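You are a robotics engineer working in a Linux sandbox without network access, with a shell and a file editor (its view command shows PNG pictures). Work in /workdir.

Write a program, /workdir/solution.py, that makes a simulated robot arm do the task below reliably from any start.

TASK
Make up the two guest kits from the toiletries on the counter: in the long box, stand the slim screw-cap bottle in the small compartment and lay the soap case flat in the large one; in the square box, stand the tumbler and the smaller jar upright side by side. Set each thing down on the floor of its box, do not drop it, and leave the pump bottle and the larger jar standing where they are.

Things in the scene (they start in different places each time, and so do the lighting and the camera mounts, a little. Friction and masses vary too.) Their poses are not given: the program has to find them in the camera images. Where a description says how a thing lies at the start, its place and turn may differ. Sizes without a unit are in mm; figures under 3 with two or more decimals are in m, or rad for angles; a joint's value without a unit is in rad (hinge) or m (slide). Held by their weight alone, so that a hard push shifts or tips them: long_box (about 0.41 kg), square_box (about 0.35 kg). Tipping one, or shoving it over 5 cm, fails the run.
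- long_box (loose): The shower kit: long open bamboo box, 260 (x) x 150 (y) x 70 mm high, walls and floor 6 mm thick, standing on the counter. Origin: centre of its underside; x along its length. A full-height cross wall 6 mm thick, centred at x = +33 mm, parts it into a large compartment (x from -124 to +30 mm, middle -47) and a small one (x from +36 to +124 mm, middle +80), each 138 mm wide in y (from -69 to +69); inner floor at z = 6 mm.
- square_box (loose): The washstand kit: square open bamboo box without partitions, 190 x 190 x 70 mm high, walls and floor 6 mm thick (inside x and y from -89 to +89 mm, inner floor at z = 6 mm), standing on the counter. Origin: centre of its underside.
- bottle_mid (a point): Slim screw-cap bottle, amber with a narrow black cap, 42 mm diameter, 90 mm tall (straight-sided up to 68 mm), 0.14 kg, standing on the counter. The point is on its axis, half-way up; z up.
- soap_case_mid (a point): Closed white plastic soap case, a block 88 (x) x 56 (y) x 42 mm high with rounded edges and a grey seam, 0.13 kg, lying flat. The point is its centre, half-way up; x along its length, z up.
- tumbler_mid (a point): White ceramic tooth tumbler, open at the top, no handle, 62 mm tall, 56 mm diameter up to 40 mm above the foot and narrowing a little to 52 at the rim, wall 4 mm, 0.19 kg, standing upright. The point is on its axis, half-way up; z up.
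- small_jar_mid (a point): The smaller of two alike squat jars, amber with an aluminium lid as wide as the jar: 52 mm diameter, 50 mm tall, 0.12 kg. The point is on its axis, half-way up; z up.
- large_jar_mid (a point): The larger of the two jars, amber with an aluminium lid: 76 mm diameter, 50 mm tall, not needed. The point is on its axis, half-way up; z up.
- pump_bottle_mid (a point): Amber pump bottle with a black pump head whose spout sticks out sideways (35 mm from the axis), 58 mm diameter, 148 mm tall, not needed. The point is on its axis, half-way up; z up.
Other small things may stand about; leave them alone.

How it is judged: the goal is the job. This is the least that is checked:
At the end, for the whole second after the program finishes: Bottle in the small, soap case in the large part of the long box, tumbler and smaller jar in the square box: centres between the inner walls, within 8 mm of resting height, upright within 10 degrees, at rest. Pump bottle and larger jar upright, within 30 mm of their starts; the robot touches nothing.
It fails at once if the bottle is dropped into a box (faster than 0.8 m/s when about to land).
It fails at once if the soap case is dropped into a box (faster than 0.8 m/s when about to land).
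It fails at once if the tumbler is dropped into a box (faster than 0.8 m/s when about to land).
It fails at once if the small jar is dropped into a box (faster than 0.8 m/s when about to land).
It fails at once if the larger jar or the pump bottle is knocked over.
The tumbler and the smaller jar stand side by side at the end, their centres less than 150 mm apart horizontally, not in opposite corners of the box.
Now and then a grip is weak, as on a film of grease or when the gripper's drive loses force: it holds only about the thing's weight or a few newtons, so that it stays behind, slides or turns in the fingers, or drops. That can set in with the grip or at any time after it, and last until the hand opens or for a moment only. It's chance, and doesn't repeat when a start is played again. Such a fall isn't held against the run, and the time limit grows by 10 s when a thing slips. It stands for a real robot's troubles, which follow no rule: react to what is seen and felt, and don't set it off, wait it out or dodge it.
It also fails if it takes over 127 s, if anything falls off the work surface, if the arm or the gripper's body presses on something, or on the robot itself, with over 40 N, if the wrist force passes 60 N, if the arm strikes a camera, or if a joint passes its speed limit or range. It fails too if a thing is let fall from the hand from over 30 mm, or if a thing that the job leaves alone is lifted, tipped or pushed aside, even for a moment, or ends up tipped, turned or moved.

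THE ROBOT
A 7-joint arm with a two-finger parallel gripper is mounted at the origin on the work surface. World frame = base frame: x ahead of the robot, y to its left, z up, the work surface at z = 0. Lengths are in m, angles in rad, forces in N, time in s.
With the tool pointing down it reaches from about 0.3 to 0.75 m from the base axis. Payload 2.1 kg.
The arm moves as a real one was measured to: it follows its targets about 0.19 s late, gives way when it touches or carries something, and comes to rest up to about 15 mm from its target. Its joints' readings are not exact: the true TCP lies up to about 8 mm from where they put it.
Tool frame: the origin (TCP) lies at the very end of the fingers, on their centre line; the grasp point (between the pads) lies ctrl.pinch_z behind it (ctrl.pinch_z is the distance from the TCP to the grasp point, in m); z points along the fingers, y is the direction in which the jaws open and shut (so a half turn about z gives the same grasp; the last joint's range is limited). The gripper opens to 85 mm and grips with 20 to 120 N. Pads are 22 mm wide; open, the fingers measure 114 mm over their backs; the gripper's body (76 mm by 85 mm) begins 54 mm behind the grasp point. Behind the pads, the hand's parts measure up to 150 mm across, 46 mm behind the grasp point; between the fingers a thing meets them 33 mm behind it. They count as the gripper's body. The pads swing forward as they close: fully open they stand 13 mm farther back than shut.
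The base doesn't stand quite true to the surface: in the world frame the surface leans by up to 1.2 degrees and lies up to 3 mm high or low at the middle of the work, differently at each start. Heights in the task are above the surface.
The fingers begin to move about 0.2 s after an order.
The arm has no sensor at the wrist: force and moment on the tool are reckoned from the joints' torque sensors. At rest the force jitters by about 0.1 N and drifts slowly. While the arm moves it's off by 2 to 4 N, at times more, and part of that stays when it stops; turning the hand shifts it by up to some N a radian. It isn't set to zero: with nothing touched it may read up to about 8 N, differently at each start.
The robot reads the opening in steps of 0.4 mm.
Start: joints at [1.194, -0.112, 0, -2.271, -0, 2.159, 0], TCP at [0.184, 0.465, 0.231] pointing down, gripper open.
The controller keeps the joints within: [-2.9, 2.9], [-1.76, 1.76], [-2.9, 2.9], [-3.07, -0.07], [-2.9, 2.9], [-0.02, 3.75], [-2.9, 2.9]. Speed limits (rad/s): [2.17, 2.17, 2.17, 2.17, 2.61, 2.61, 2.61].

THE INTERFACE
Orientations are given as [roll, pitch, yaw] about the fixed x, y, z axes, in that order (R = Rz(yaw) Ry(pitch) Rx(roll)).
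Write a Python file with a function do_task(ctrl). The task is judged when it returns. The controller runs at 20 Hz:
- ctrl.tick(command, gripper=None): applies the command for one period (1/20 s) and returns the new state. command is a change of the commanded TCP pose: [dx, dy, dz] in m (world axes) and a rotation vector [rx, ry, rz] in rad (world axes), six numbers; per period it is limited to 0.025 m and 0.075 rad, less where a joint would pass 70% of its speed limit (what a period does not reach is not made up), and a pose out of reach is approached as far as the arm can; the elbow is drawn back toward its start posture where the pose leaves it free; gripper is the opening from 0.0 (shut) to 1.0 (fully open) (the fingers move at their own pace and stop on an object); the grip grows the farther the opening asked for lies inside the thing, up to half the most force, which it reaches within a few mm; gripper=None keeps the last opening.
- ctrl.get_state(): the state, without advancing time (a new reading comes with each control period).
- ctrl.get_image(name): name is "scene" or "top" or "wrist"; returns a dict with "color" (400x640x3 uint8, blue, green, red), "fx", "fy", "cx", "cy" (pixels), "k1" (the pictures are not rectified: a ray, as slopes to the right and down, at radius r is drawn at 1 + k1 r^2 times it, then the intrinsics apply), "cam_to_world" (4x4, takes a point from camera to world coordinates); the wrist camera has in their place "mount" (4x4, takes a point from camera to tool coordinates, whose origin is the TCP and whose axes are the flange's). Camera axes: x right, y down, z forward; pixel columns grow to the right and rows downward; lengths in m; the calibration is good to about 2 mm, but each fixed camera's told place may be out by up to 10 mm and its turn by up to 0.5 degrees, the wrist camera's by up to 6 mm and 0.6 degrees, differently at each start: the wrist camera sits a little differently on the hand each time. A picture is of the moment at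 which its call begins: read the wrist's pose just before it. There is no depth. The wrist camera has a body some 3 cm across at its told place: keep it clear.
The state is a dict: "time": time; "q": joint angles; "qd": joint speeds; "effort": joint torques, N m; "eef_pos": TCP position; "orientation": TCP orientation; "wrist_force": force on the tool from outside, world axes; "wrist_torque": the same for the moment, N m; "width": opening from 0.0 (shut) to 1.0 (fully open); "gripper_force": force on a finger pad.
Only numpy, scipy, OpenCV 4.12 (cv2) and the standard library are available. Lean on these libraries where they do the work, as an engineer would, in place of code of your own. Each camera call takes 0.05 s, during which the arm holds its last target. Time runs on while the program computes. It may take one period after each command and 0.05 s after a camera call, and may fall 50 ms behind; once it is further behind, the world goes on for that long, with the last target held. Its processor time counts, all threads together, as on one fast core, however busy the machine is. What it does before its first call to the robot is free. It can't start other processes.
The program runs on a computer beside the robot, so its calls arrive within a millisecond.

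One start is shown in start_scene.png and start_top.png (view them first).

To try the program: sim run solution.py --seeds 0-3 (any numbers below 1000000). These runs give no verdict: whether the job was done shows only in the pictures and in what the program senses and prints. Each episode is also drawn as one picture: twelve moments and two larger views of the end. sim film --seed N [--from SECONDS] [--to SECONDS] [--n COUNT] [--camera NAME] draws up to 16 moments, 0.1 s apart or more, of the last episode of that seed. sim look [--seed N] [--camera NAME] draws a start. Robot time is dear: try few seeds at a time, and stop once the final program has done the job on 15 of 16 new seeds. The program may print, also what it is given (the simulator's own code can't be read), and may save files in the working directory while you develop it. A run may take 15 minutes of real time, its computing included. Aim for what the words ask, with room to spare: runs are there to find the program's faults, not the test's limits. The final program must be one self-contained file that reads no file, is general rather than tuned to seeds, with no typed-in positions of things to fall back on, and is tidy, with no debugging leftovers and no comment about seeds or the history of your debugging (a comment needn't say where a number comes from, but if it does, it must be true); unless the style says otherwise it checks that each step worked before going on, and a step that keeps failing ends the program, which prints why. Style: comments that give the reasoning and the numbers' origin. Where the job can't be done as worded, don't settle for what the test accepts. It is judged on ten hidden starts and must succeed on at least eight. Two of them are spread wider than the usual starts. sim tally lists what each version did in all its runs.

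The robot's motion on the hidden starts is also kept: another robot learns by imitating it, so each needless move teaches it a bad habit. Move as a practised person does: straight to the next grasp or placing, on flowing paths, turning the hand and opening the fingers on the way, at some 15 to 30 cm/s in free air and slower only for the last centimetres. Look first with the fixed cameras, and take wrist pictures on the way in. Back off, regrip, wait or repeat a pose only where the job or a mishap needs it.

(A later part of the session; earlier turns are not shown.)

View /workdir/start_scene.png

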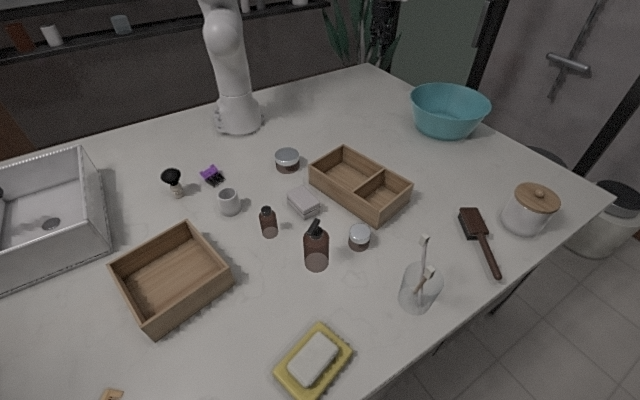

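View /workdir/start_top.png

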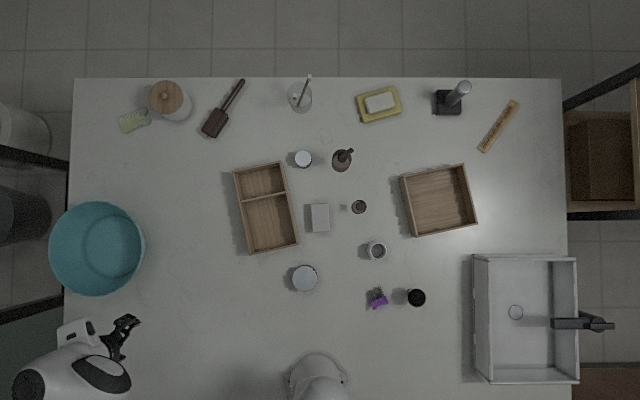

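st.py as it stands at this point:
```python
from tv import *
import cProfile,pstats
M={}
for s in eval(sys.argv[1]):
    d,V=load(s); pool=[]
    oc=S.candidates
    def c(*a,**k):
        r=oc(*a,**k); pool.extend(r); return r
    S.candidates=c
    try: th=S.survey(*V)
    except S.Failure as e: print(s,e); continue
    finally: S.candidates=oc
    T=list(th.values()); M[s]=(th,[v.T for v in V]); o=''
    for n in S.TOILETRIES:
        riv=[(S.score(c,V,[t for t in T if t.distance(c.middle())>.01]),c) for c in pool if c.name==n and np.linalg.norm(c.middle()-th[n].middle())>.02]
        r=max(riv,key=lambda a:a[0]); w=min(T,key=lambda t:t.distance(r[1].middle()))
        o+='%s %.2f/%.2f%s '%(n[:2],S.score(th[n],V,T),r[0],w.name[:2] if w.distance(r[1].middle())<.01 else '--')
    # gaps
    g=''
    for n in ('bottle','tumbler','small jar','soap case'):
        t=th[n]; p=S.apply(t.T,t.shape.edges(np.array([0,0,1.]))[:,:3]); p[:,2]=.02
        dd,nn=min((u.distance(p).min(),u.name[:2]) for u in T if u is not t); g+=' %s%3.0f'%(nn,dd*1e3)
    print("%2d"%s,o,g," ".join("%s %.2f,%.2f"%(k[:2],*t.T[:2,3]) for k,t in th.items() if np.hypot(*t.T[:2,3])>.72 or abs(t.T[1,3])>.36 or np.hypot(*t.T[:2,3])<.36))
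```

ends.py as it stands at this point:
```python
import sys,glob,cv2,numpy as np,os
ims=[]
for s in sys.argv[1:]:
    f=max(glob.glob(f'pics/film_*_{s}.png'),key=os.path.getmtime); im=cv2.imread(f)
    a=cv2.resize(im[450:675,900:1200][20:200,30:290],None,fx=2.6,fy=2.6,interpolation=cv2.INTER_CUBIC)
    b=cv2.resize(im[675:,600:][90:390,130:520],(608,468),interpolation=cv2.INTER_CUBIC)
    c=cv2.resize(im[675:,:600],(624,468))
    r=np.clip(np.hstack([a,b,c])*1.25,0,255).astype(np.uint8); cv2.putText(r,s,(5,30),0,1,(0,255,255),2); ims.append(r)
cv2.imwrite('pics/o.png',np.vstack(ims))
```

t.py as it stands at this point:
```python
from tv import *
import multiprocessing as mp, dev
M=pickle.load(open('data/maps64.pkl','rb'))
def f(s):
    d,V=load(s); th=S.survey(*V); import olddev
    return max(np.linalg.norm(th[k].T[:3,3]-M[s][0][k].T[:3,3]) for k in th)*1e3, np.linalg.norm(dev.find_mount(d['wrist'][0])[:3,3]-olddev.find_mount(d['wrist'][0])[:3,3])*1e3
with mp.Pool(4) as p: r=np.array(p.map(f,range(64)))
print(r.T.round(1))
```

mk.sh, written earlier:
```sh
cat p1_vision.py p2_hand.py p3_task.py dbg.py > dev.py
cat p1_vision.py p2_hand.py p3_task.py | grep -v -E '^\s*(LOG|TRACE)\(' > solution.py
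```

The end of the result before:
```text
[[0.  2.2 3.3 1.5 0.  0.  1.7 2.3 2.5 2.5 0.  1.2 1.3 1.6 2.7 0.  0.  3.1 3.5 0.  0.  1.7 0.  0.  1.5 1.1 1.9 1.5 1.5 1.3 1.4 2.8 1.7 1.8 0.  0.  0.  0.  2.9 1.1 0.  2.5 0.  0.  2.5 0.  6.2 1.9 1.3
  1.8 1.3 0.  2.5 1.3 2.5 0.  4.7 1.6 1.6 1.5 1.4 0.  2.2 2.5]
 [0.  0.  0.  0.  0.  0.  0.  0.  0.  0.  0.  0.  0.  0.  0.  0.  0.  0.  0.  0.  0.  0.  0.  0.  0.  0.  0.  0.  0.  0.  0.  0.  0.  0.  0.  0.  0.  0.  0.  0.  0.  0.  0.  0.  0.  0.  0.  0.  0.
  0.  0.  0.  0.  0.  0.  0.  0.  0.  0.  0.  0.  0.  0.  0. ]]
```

```bash
cd /workdir; OMP_NUM_THREADS=1 python3 st.py "[46,55,18,2,20,21,57,15]"; mv runs/* old/; sim run dev.py --seeds 211,209,14 > a.txt 2>&1; grep -v -E '^\s+(placed|down)' a.txt | cut -c1-200; python3 - <<'E'
import pickle,glob
for f in sorted(glob.glob('/workdir/runs/*')):
  R=pickle.load(open(f,'rb')); L=[l for l in R['log'] if l.startswith('locate')]
  print('\n'.join(L[:5]+[l for l in L[5:] if 'False' in l.split(']')[1].split()[1] or float(l.split(']')[1].split()[0])<.55])); print()
E
```

```text
46 pu 0.74/0.12bo la 0.59/0.35-- sm 0.50/0.28la bo 0.64/0.26pu tu 0.58/0.27sm so 0.54/0.31so   so 47 sq 34 tu 47 la 37 lo 0.58,-0.40
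55 pu 0.72/0.14bo la 0.56/0.32-- sm 0.54/0.27la bo 0.61/0.28pu tu 0.69/0.17sm so 0.56/0.28so   la 33 so 45 so 77 tu 43 la 0.72,0.08
18 pu 0.67/0.14bo la 0.60/0.32-- sm 0.50/0.29la bo 0.60/0.26pu tu 0.52/0.21-- so 0.53/0.28--   lo 33 pu 53 bo 42 lo 43 
 2 pu 0.66/0.13-- la 0.62/0.40-- sm 0.60/0.24la bo 0.63/0.27pu tu 0.59/0.24-- so 0.66/0.26--   pu 59 so 58 so 54 pu 32 
20 pu 0.75/0.16pu la 0.59/0.54-- sm 0.57/0.28la bo 0.62/0.25pu tu 0.61/0.28-- so 0.54/0.28--   pu 38 pu 60 lo 49 bo 39 
21 pu 0.75/0.23bo la 0.57/0.48-- sm 0.49/0.34la bo 0.69/0.33pu tu 0.54/0.27sm so 0.58/0.29--   la 70 bo 83 sq 72 pu 26 sq 0.60,-0.37 tu 0.73,0.04
57 pu 0.76/0.20bo la 0.66/0.38-- sm 0.64/0.26la bo 0.72/0.29pu tu 0.55/0.22la so 0.55/0.24la   tu114 pu 30 so 34 sm 34 
15 pu 0.71/0.19-- la 0.69/0.37-- sm 0.63/0.28la bo 0.71/0.28pu tu 0.59/0.27sm so 0.38/0.25sm   pu 55 sm 58 tu 56 pu 34 sq 0.54,-0.37
seed 211: ran (33.75 s, 3.15 s of it while the program computed)
  peaks (forces smoothed over 0.04 s; joint_speed as a share of its limit): {'wrist_N': 10.82, 'joint_speed': 0.37}
  printed:
    next soap case 3.35 [0.49 0.02 0.01 1.26 0.  ] 0.08 [16.93]
    grip soap case 7.05 54.85 64.26 [-1.   -1.46 13.25] [1.69 0.43 0.54]
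    next bottle 10.45 [ 0.6  -0.03  0.04  0.52  0.  ] 0.06 [19.95]
    grip bottle 14.20 40.18 60.79 [-0.28  0.41 41.58] [-0.    0.25  0.41]
    next small jar 18.00 [ 0.7  -0.11  0.01  0.52  0.  ] 0.07 [62.93]
    grip small jar 21.80 50.66 63.27 [-3.92 -0.44 16.07] [3.54 1.59 2.56]
    next tumbler 25.00 [ 0.4  -0.11  0.02  1.04  0.  ] 0.08 [12.12]
    grip tumbler 27.95 54.50 64.14 [-1.55 -3.   16.98] [ 3.36 -0.2   0.27]
    Both kits are made up.
    end 32.4
seed 209: ran (32.26 s, 2.36 s of it while the program computed)
  peaks (forces smoothed over 0.04 s; joint_speed as a share of its limit): {'wrist_N': 10.06, 'joint_speed': 0.55}
  printed:
    next small jar 2.55 [0.45 0.01 0.01 1.22 0.  ] 0.07 [29.67]
    grip small jar 6.20 50.66 62.77 [ 0.59 -1.42 14.44] [ 1.15 -1.02  0.92]
    next tumbler 9.20 [ 0.7  -0.01  0.02  1.57  0.  ] 0.08 [25.72]
    grip tumbler 12.65 54.85 64.16 [-1.9  -0.38 20.81] [0.28 1.67 4.12]
    next bottle 16.25 [0.68 0.11 0.04 0.7  0.25] 0.06 [14.54]
    grip bottle 19.60 40.18 62.66 [-18.47  -0.65  41.11] [2.34 0.91 2.63]
    next soap case 23.65 [ 0.7  -0.16  0.01 -1.37  0.  ] 0.08 [18.46]
    grip soap case 26.85 54.85 65.90 [26.63  0.56 15.82] [0.72 0.69 3.26]
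    Both kits are made up.
    end 30.9
seed 14: ran (35.15 s, 3.85 s of it while the program computed)
  peaks (forces smoothed over 0.04 s; joint_speed as a share of its limit): {'wrist_N': 10.36, 'joint_speed': 0.29}
  printed:
    next bottle 4.10 [0.51 0.16 0.04 0.7  0.  ] 0.06 [46.84]
    grip bottle 7.50 40.18 61.21 [-1.89 -0.51 42.03] [1.82 0.68 0.86]
    next small jar 11.65 [ 0.55 -0.11  0.01  0.87  0.  ] 0.07 [20.07]
    grip small jar 14.20 50.66 63.26 [-1.42 -2.87 14.57] [ 3.1  -0.75  1.05]
    next tumbler 18.70 [0.59 0.21 0.02 1.75 0.  ] 0.08 [28.76]
    grip tumbler 21.20 54.50 64.54 [-0.21 -2.71 19.44] [2.54 0.69 2.73]
    next soap case 24.45 [ 0.64 -0.06  0.01 -1.04  0.  ] 0.08 [19.19]
    grip soap case 29.15 54.85 65.89 [-2.    4.95 11.82] [ 5.23  0.71 -0.87]
    Both kits are made up.
    end 33.85
seed 14 drawn, picture: /workdir/pics/film_105_14.png
seed 209 drawn, picture: /workdir/pics/film_105_209.png
seed 211 drawn, picture: /workdir/pics/film_105_211.png
3 run
locate 4.40 ['sq', 'sm'] 0.90 False True 3.21 [ 11.82 -12.24  -3.65   4.26   2.55  -2.31]
locate 4.85 ['sq', 'la', 'sm'] 0.70 True True 2.53 [ 0.68 -1.66  2.11 -0.18  0.58 -0.58]
locate 5.30 ['sq', 'la', 'sm'] 0.81 True True 2.10 [ 3.45 -2.12  0.84  1.15 -0.58 -1.25]
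locate 6.75 ['la'] 0.96 True False 2.15 [-0.25 -0.52 -0.09 -0.1   0.77 -0.26]
locate 7.20 ['sq', 'la'] 0.76 True True 2.55 [-1.26  2.78 -0.42  1.37  1.15  0.01]
locate 20.15 ['pu'] 0.00 True False 2.25 [-0. -0.  0.  0. -0. -0.]
locate 20.60 ['pu'] 0.00 True False 3.22 [-0. -0.  0. -0.  0.  0.]

locate 5.50 ['sq', 'bo', 'tu'] 0.68 False True 4.24 [-11.1   10.19   0.85   9.39   6.68  -7.65]
locate 5.95 ['sq', 'pu', 'la', 'bo'] 0.80 True True 2.92 [ 3.97  0.04 -0.01  4.45  4.08  0.73]
locate 6.40 ['sq', 'pu', 'la', 'bo', 'so', 'tu'] 0.86 True True 1.97 [ 3.72 -0.66  2.26  3.02  4.64  0.82]
locate 8.05 ['pu', 'tu'] 0.72 True False 1.99 [-0.04 -0.92  0.35 -0.45  0.32 -0.06]
locate 8.50 ['sq', 'pu', 'la', 'sm', 'so'] 0.86 True True 1.86 [1.2  3.33 1.8  0.03 1.37 1.98]

locate 4.75 ['lo', 'so', 'la'] 0.82 False True 4.05 [-18.57   0.93  -2.3   -1.12   8.39  -4.78]
locate 5.20 ['lo', 'pu', 'so', 'la'] 0.72 True True 3.01 [ 1.79  1.34  1.88 -3.55  2.26  1.18]
locate 5.65 ['pu', 'so', 'bo', 'la'] 0.75 True True 2.41 [ 2.5  -1.28  1.26  0.52  1.6  -0.23]
locate 6.10 ['so', 'bo', 'la'] 0.69 True True 2.05 [ 2.24 -1.18  1.39 -0.25  0.68 -1.12]
locate 7.60 ['bo'] 0.64 True False 2.08 [-0.42 -0.92 -0.47 -0.14  0.76 -0.51]
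locate 14.75 [] 0.00 True False 2.28 [-0. -0.  0. -0.  0.  0.]
locate 22.35 [] 0.00 True False 2.29 [-0. -0.  0.  0. -0.  0.]
```

```bash
cd /workdir; sh mk.sh; md5sum solution.py; sim run solution.py --seeds 300-303 | grep -v drawn; python3 ends.py 300 301 302 303
```

View /workdir/pics/o.png

```text
ce589cbf10a5ab3b3515706974f43564  solution.py
seed 300: ran (33.1 s, 3.8 s of it while the program computed)
  peaks (forces smoothed over 0.04 s; joint_speed as a share of its limit): {'wrist_N': 11.81, 'joint_speed': 0.43}
  printed:
    Both kits are made up.
seed 301: ran (33.84 s, 3.29 s of it while the program computed)
  peaks (forces smoothed over 0.04 s; joint_speed as a share of its limit): {'wrist_N': 13.42, 'joint_speed': 0.29}
  printed:
    Both kits are made up.
seed 302: ran (33.82 s, 3.08 s of it while the program computed)
  peaks (forces smoothed over 0.04 s; joint_speed as a share of its limit): {'wrist_N': 12.61, 'joint_speed': 0.31}
  printed:
    Both kits are made up.
seed 303: ran (34.99 s, 3.19 s of it while the program computed)
  peaks (forces smoothed over 0.04 s; joint_speed as a share of its limit): {'wrist_N': 11.51, 'joint_speed': 0.45}
  printed:
    tumbler: the grip has weakened
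    Both kits are made up.
4 run
```

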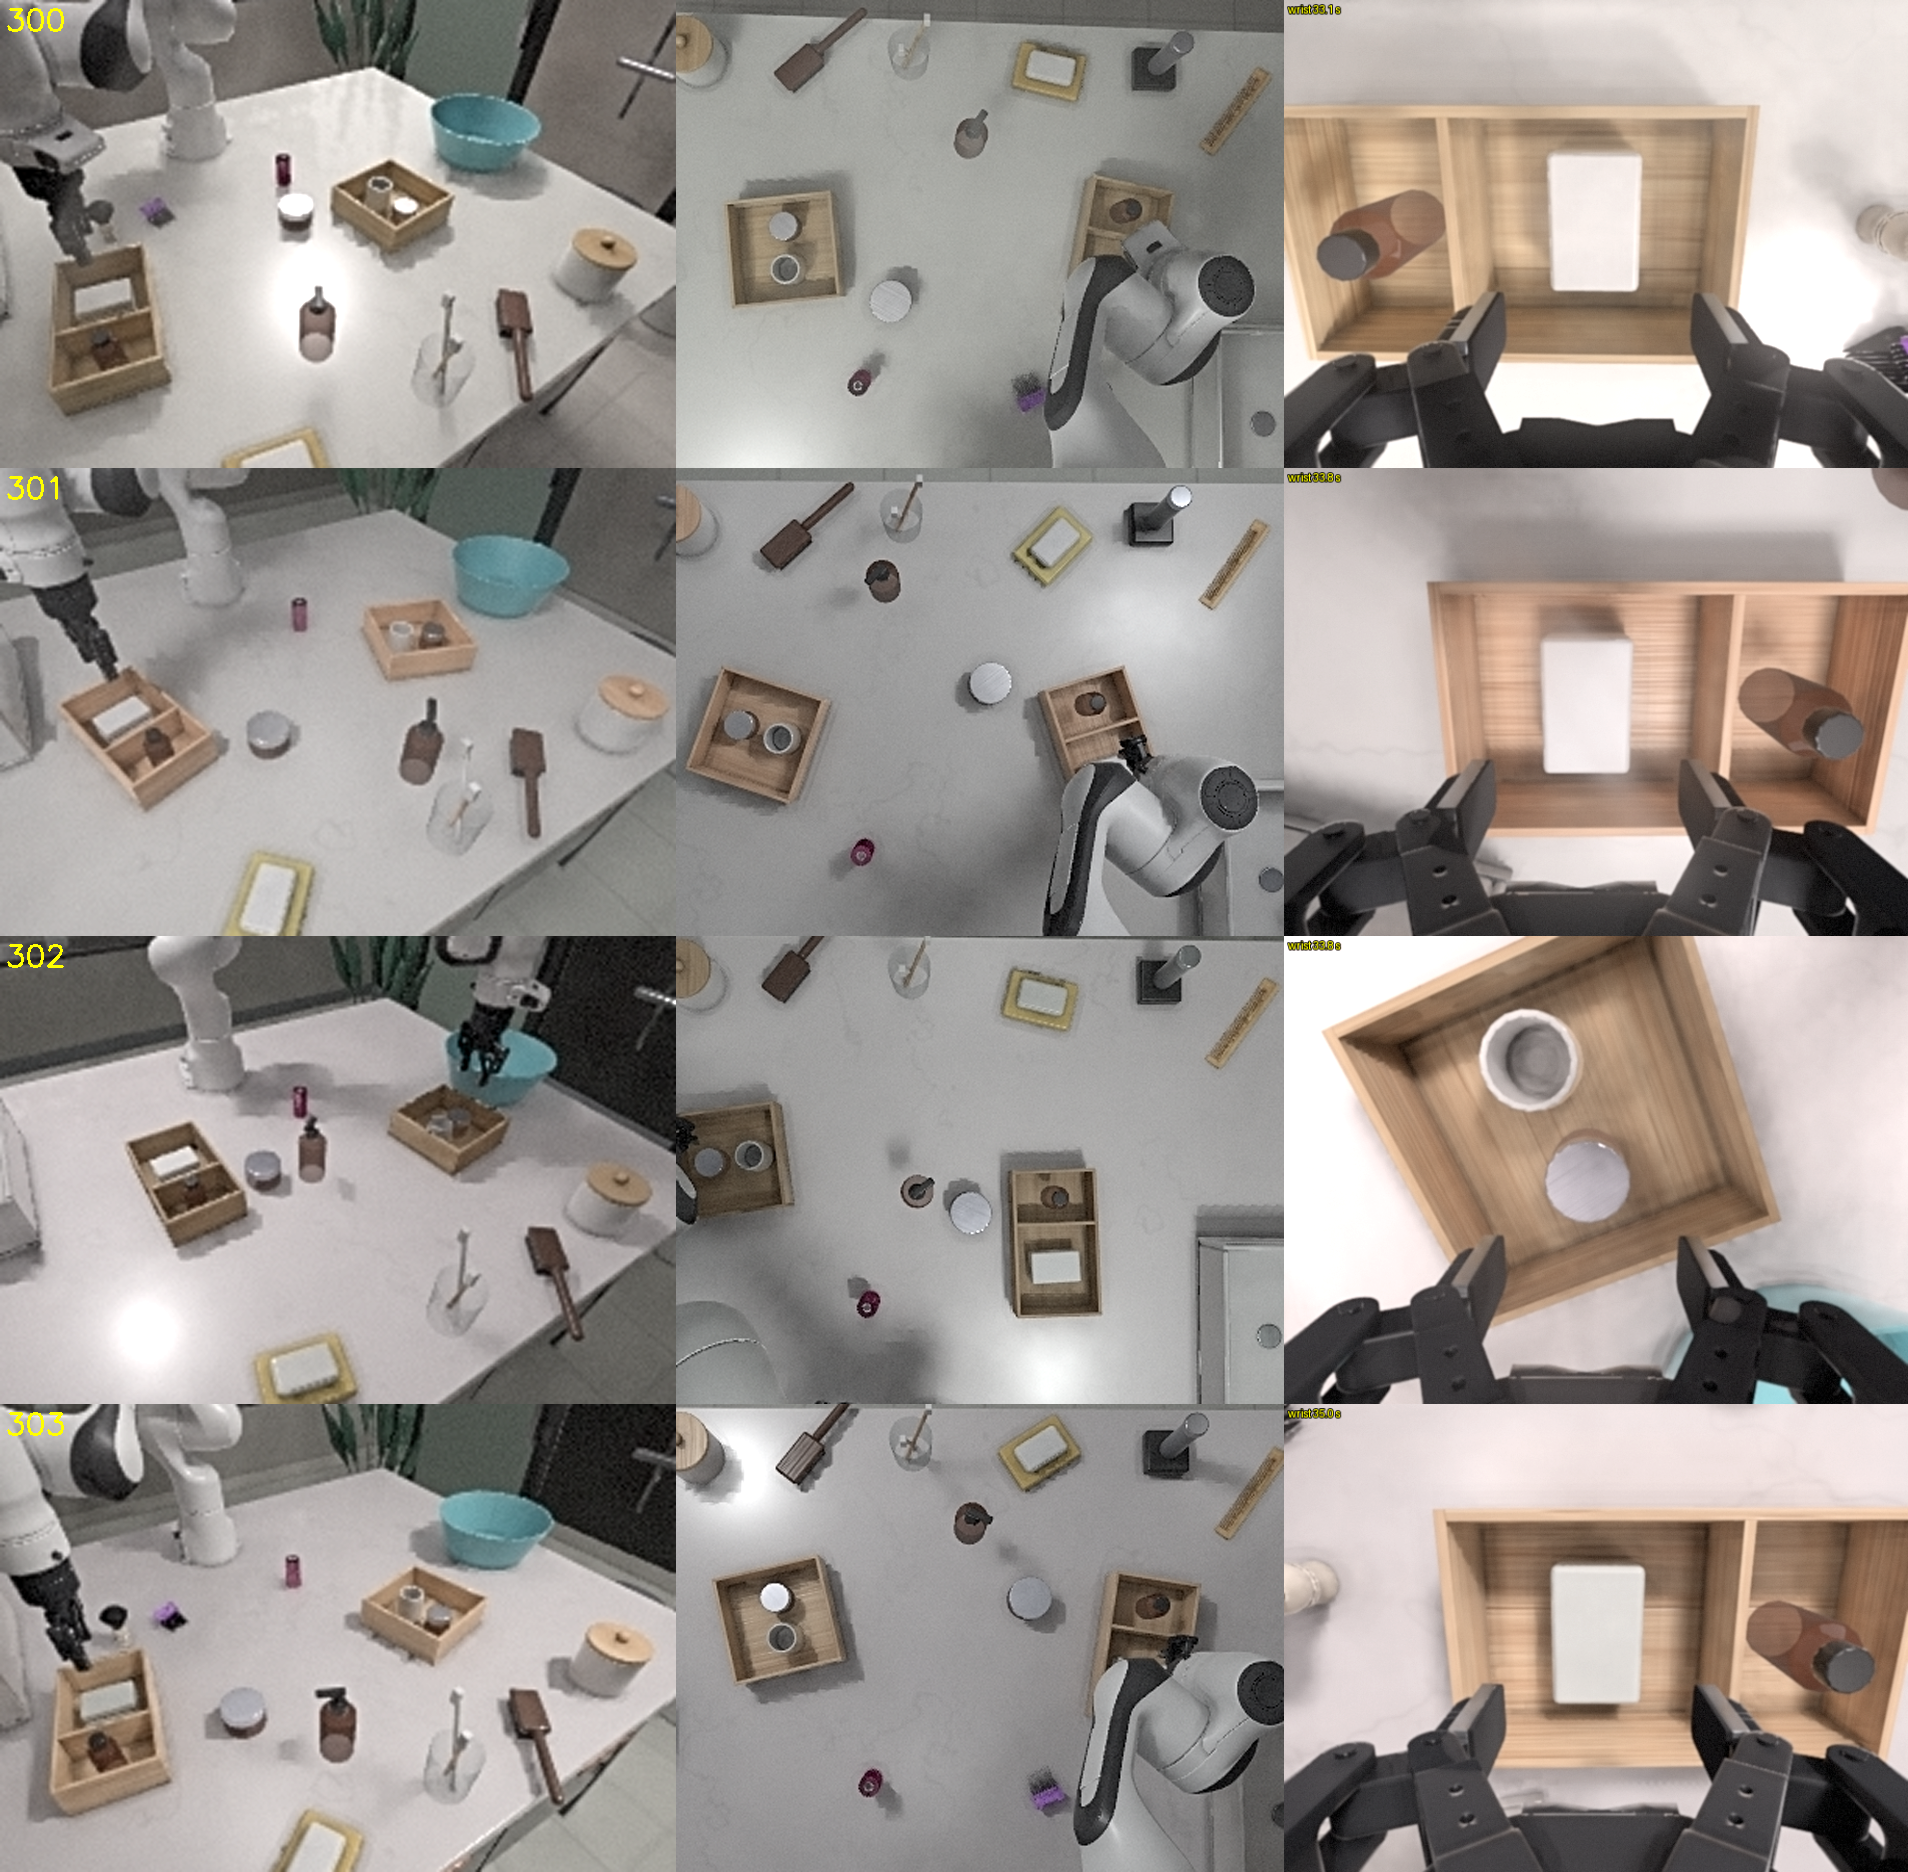

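```bash
cd /workdir; sim run solution.py --seeds 304-307 | grep -v drawn; python3 ends.py 304 305 306 307
```

View /workdir/pics/o.png

```text
seed 304: ran (35.61 s, 4.01 s of it while the program computed)
  peaks (forces smoothed over 0.04 s; joint_speed as a share of its limit): {'wrist_N': 9.18, 'joint_speed': 0.42}
  printed:
    Both kits are made up.
seed 305: ran (34.31 s, 5.26 s of it while the program computed)
  peaks (forces smoothed over 0.04 s; joint_speed as a share of its limit): {'wrist_N': 12.41, 'joint_speed': 0.36}
  printed:
    Both kits are made up.
seed 306: ran (36.23 s, 3.73 s of it while the program computed)
  peaks (forces smoothed over 0.04 s; joint_speed as a share of its limit): {'wrist_N': 8.25, 'joint_speed': 0.47}
  printed:
    tumbler: the hand's place is in doubt
    Both kits are made up.
seed 307: ran (38.93 s, 3.98 s of it while the program computed)
  peaks (forces smoothed over 0.04 s; joint_speed as a share of its limit): {'wrist_N': 10.7, 'joint_speed': 0.38}
  printed:
    soap case: the grip has weakened
    soap case: the grip has weakened
    Both kits are made up.
4 run
```

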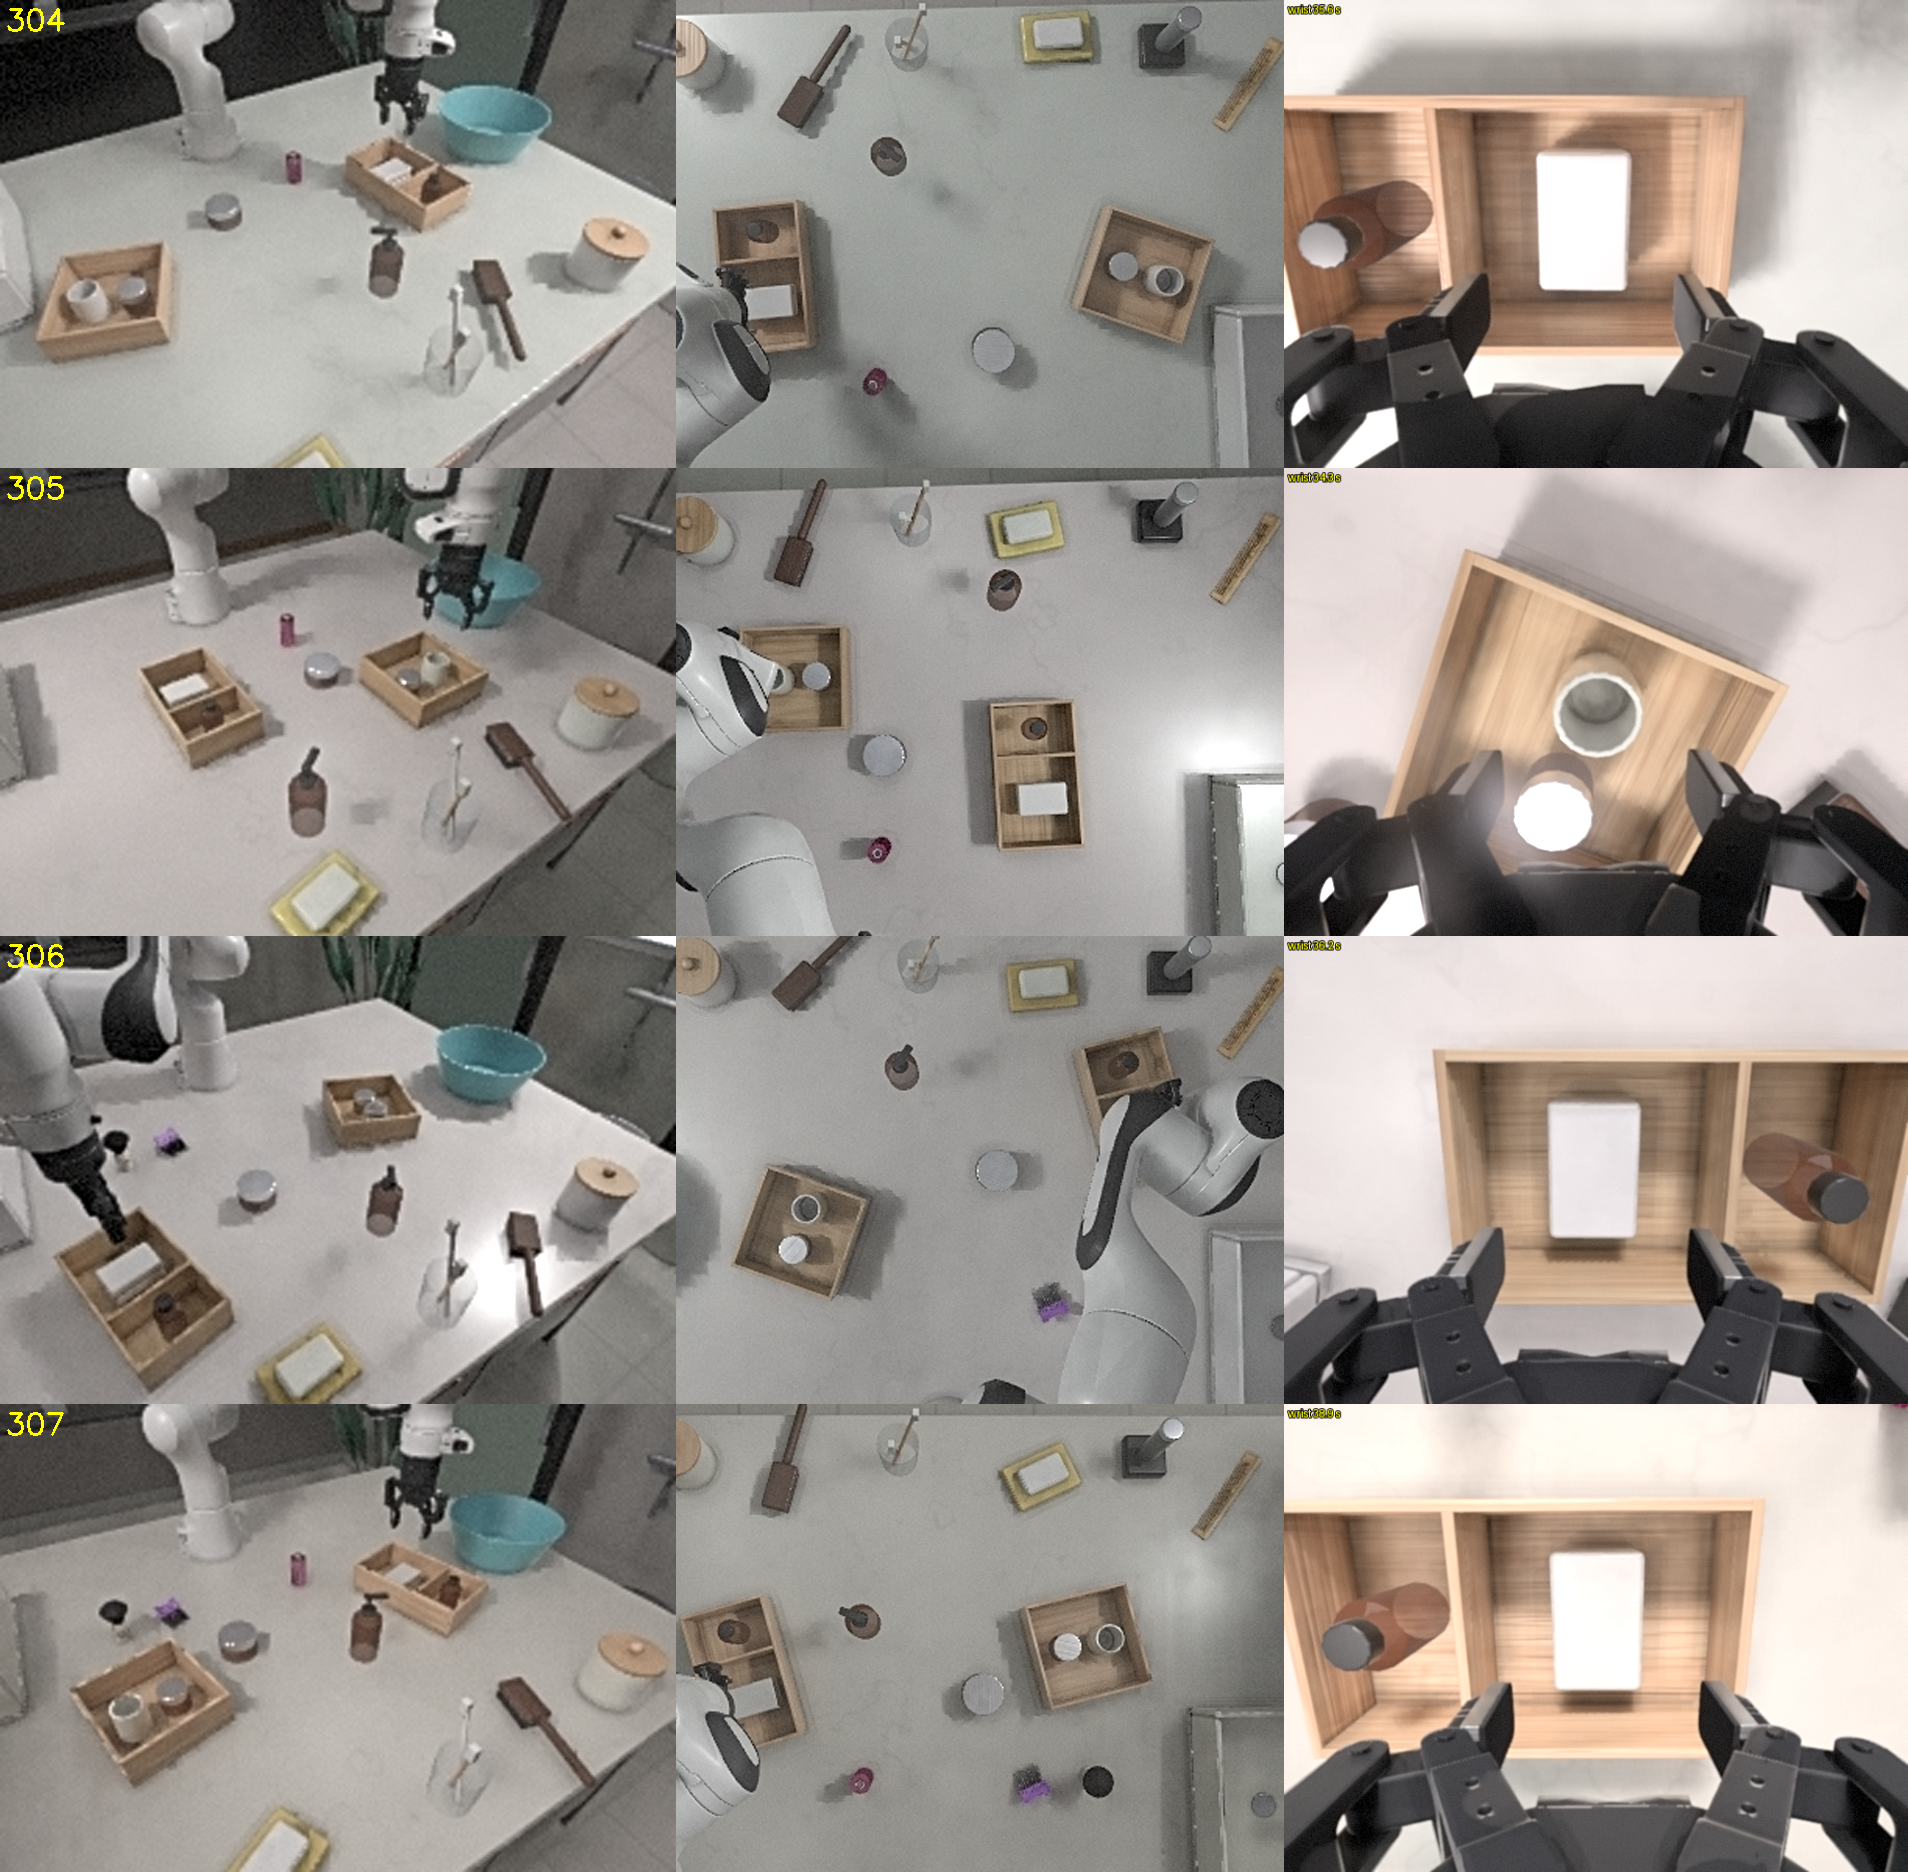

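```bash
cd /workdir; cat > t.py <<'E'
import pickle,numpy as np,glob
for f in sorted(glob.glob('old/r17992172*')+glob.glob('runs/*')):
    R=pickle.load(open(f,'rb'))
    seg=[];cur=[]
    for t in R['trace']:
        if t[7]<t[0]['width']*.085-.004 and (cur or t[0]['gripper_force']>25): cur.append((t[0]['gripper_force'],t[0]['width']*85,t[0]['time'],t[2][2,3]*1e3,t[0]['wrist_force'][2]))
        elif cur: seg.append(np.array(cur));cur=[]
    for s in seg:
        if s[1:,0].min()<50: print(f,s[0,2],'\n F',*['%d'%x for x in s[:26,0]],'\n w',*['%.1f'%x for x in s[:26,1]],'\n z',*['%d'%x for x in s[:26,3]],'\n fz',*['%d'%x for x in s[:26,4]])
E
python3 t.py; sim film --seed 307 --from 28.5 --to 34.5 --n 16 --camera wrist; sim film --seed 306 --from 4 --to 9 --n 16 --camera wrist; cp $(ls -t pics/part_*_307.png | head -1) pics/p.png;  cp $(ls -t pics/part_*_306.png | head -1) pics/o.png
```

View /workdir/pics/p.png

View /workdir/pics/o.png

```text
old/r1799217270_22758.pkl 27.1583 
 F 65 65 64 65 20 17 16 16 69 69 69 69 69 69 69 69 69 69 69 69 71 
 w 54.8 54.8 54.8 54.8 55.5 55.5 55.5 55.5 54.8 54.8 54.8 54.8 54.8 54.8 54.8 54.8 54.8 54.8 54.8 54.8 54.8 
 z 16 16 15 15 15 15 16 18 22 28 34 39 41 40 39 36 33 29 26 23 20 
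 fz -4 -6 -5 -6 -6 -7 -7 -7 -8 -8 -6 -5 -5 -6 -6 -6 -5 -5 -5 -6 4
old/r1799217276_22757.pkl 27.825 
 F 66 66 66 66 32 25 24 24 24 24 24 24 24 24 24 24 24 24 24 24 24 24 24 24 24 24 
 w 54.8 54.8 54.8 54.8 55.2 55.2 55.5 55.5 55.5 55.5 55.5 55.5 55.5 55.5 55.5 55.5 55.5 55.5 55.5 55.5 55.5 55.5 55.5 55.5 55.5 55.5 
 z 16 16 15 15 15 16 17 19 22 28 36 45 55 62 66 66 63 59 53 46 40 33 28 23 19 17 
 fz 0 -2 0 -2 -2 -2 -3 -4 -4 -4 -5 -3 -1 0 0 0 -1 -1 -1 -1 -2 -1 -2 -2 -3 -3
runs/r1799217704_3251.pkl 26.85 
 F 65 65 65 66 66 66 66 66 66 66 66 66 66 66 65 48 10 69 69 69 69 69 69 69 69 69 
 w 54.8 54.8 54.8 54.8 54.8 54.8 54.8 54.8 54.8 54.8 54.8 54.8 54.8 54.8 54.8 55.2 55.5 54.5 54.5 54.5 54.5 54.5 54.5 54.5 54.5 54.5 
 z 15 16 15 15 15 15 16 18 22 28 36 57 69 81 93 104 115 123 130 138 142 144 146 146 146 145 
 fz -4 -6 -5 -3 -5 -6 -7 -7 -7 -7 -8 -8 -7 -6 -7 -6 -5 -6 -5 -6 -5 -5 -6 -6 -7 -6
picture: /workdir/pics/part_4_307.png
picture: /workdir/pics/part_5_306.png
```

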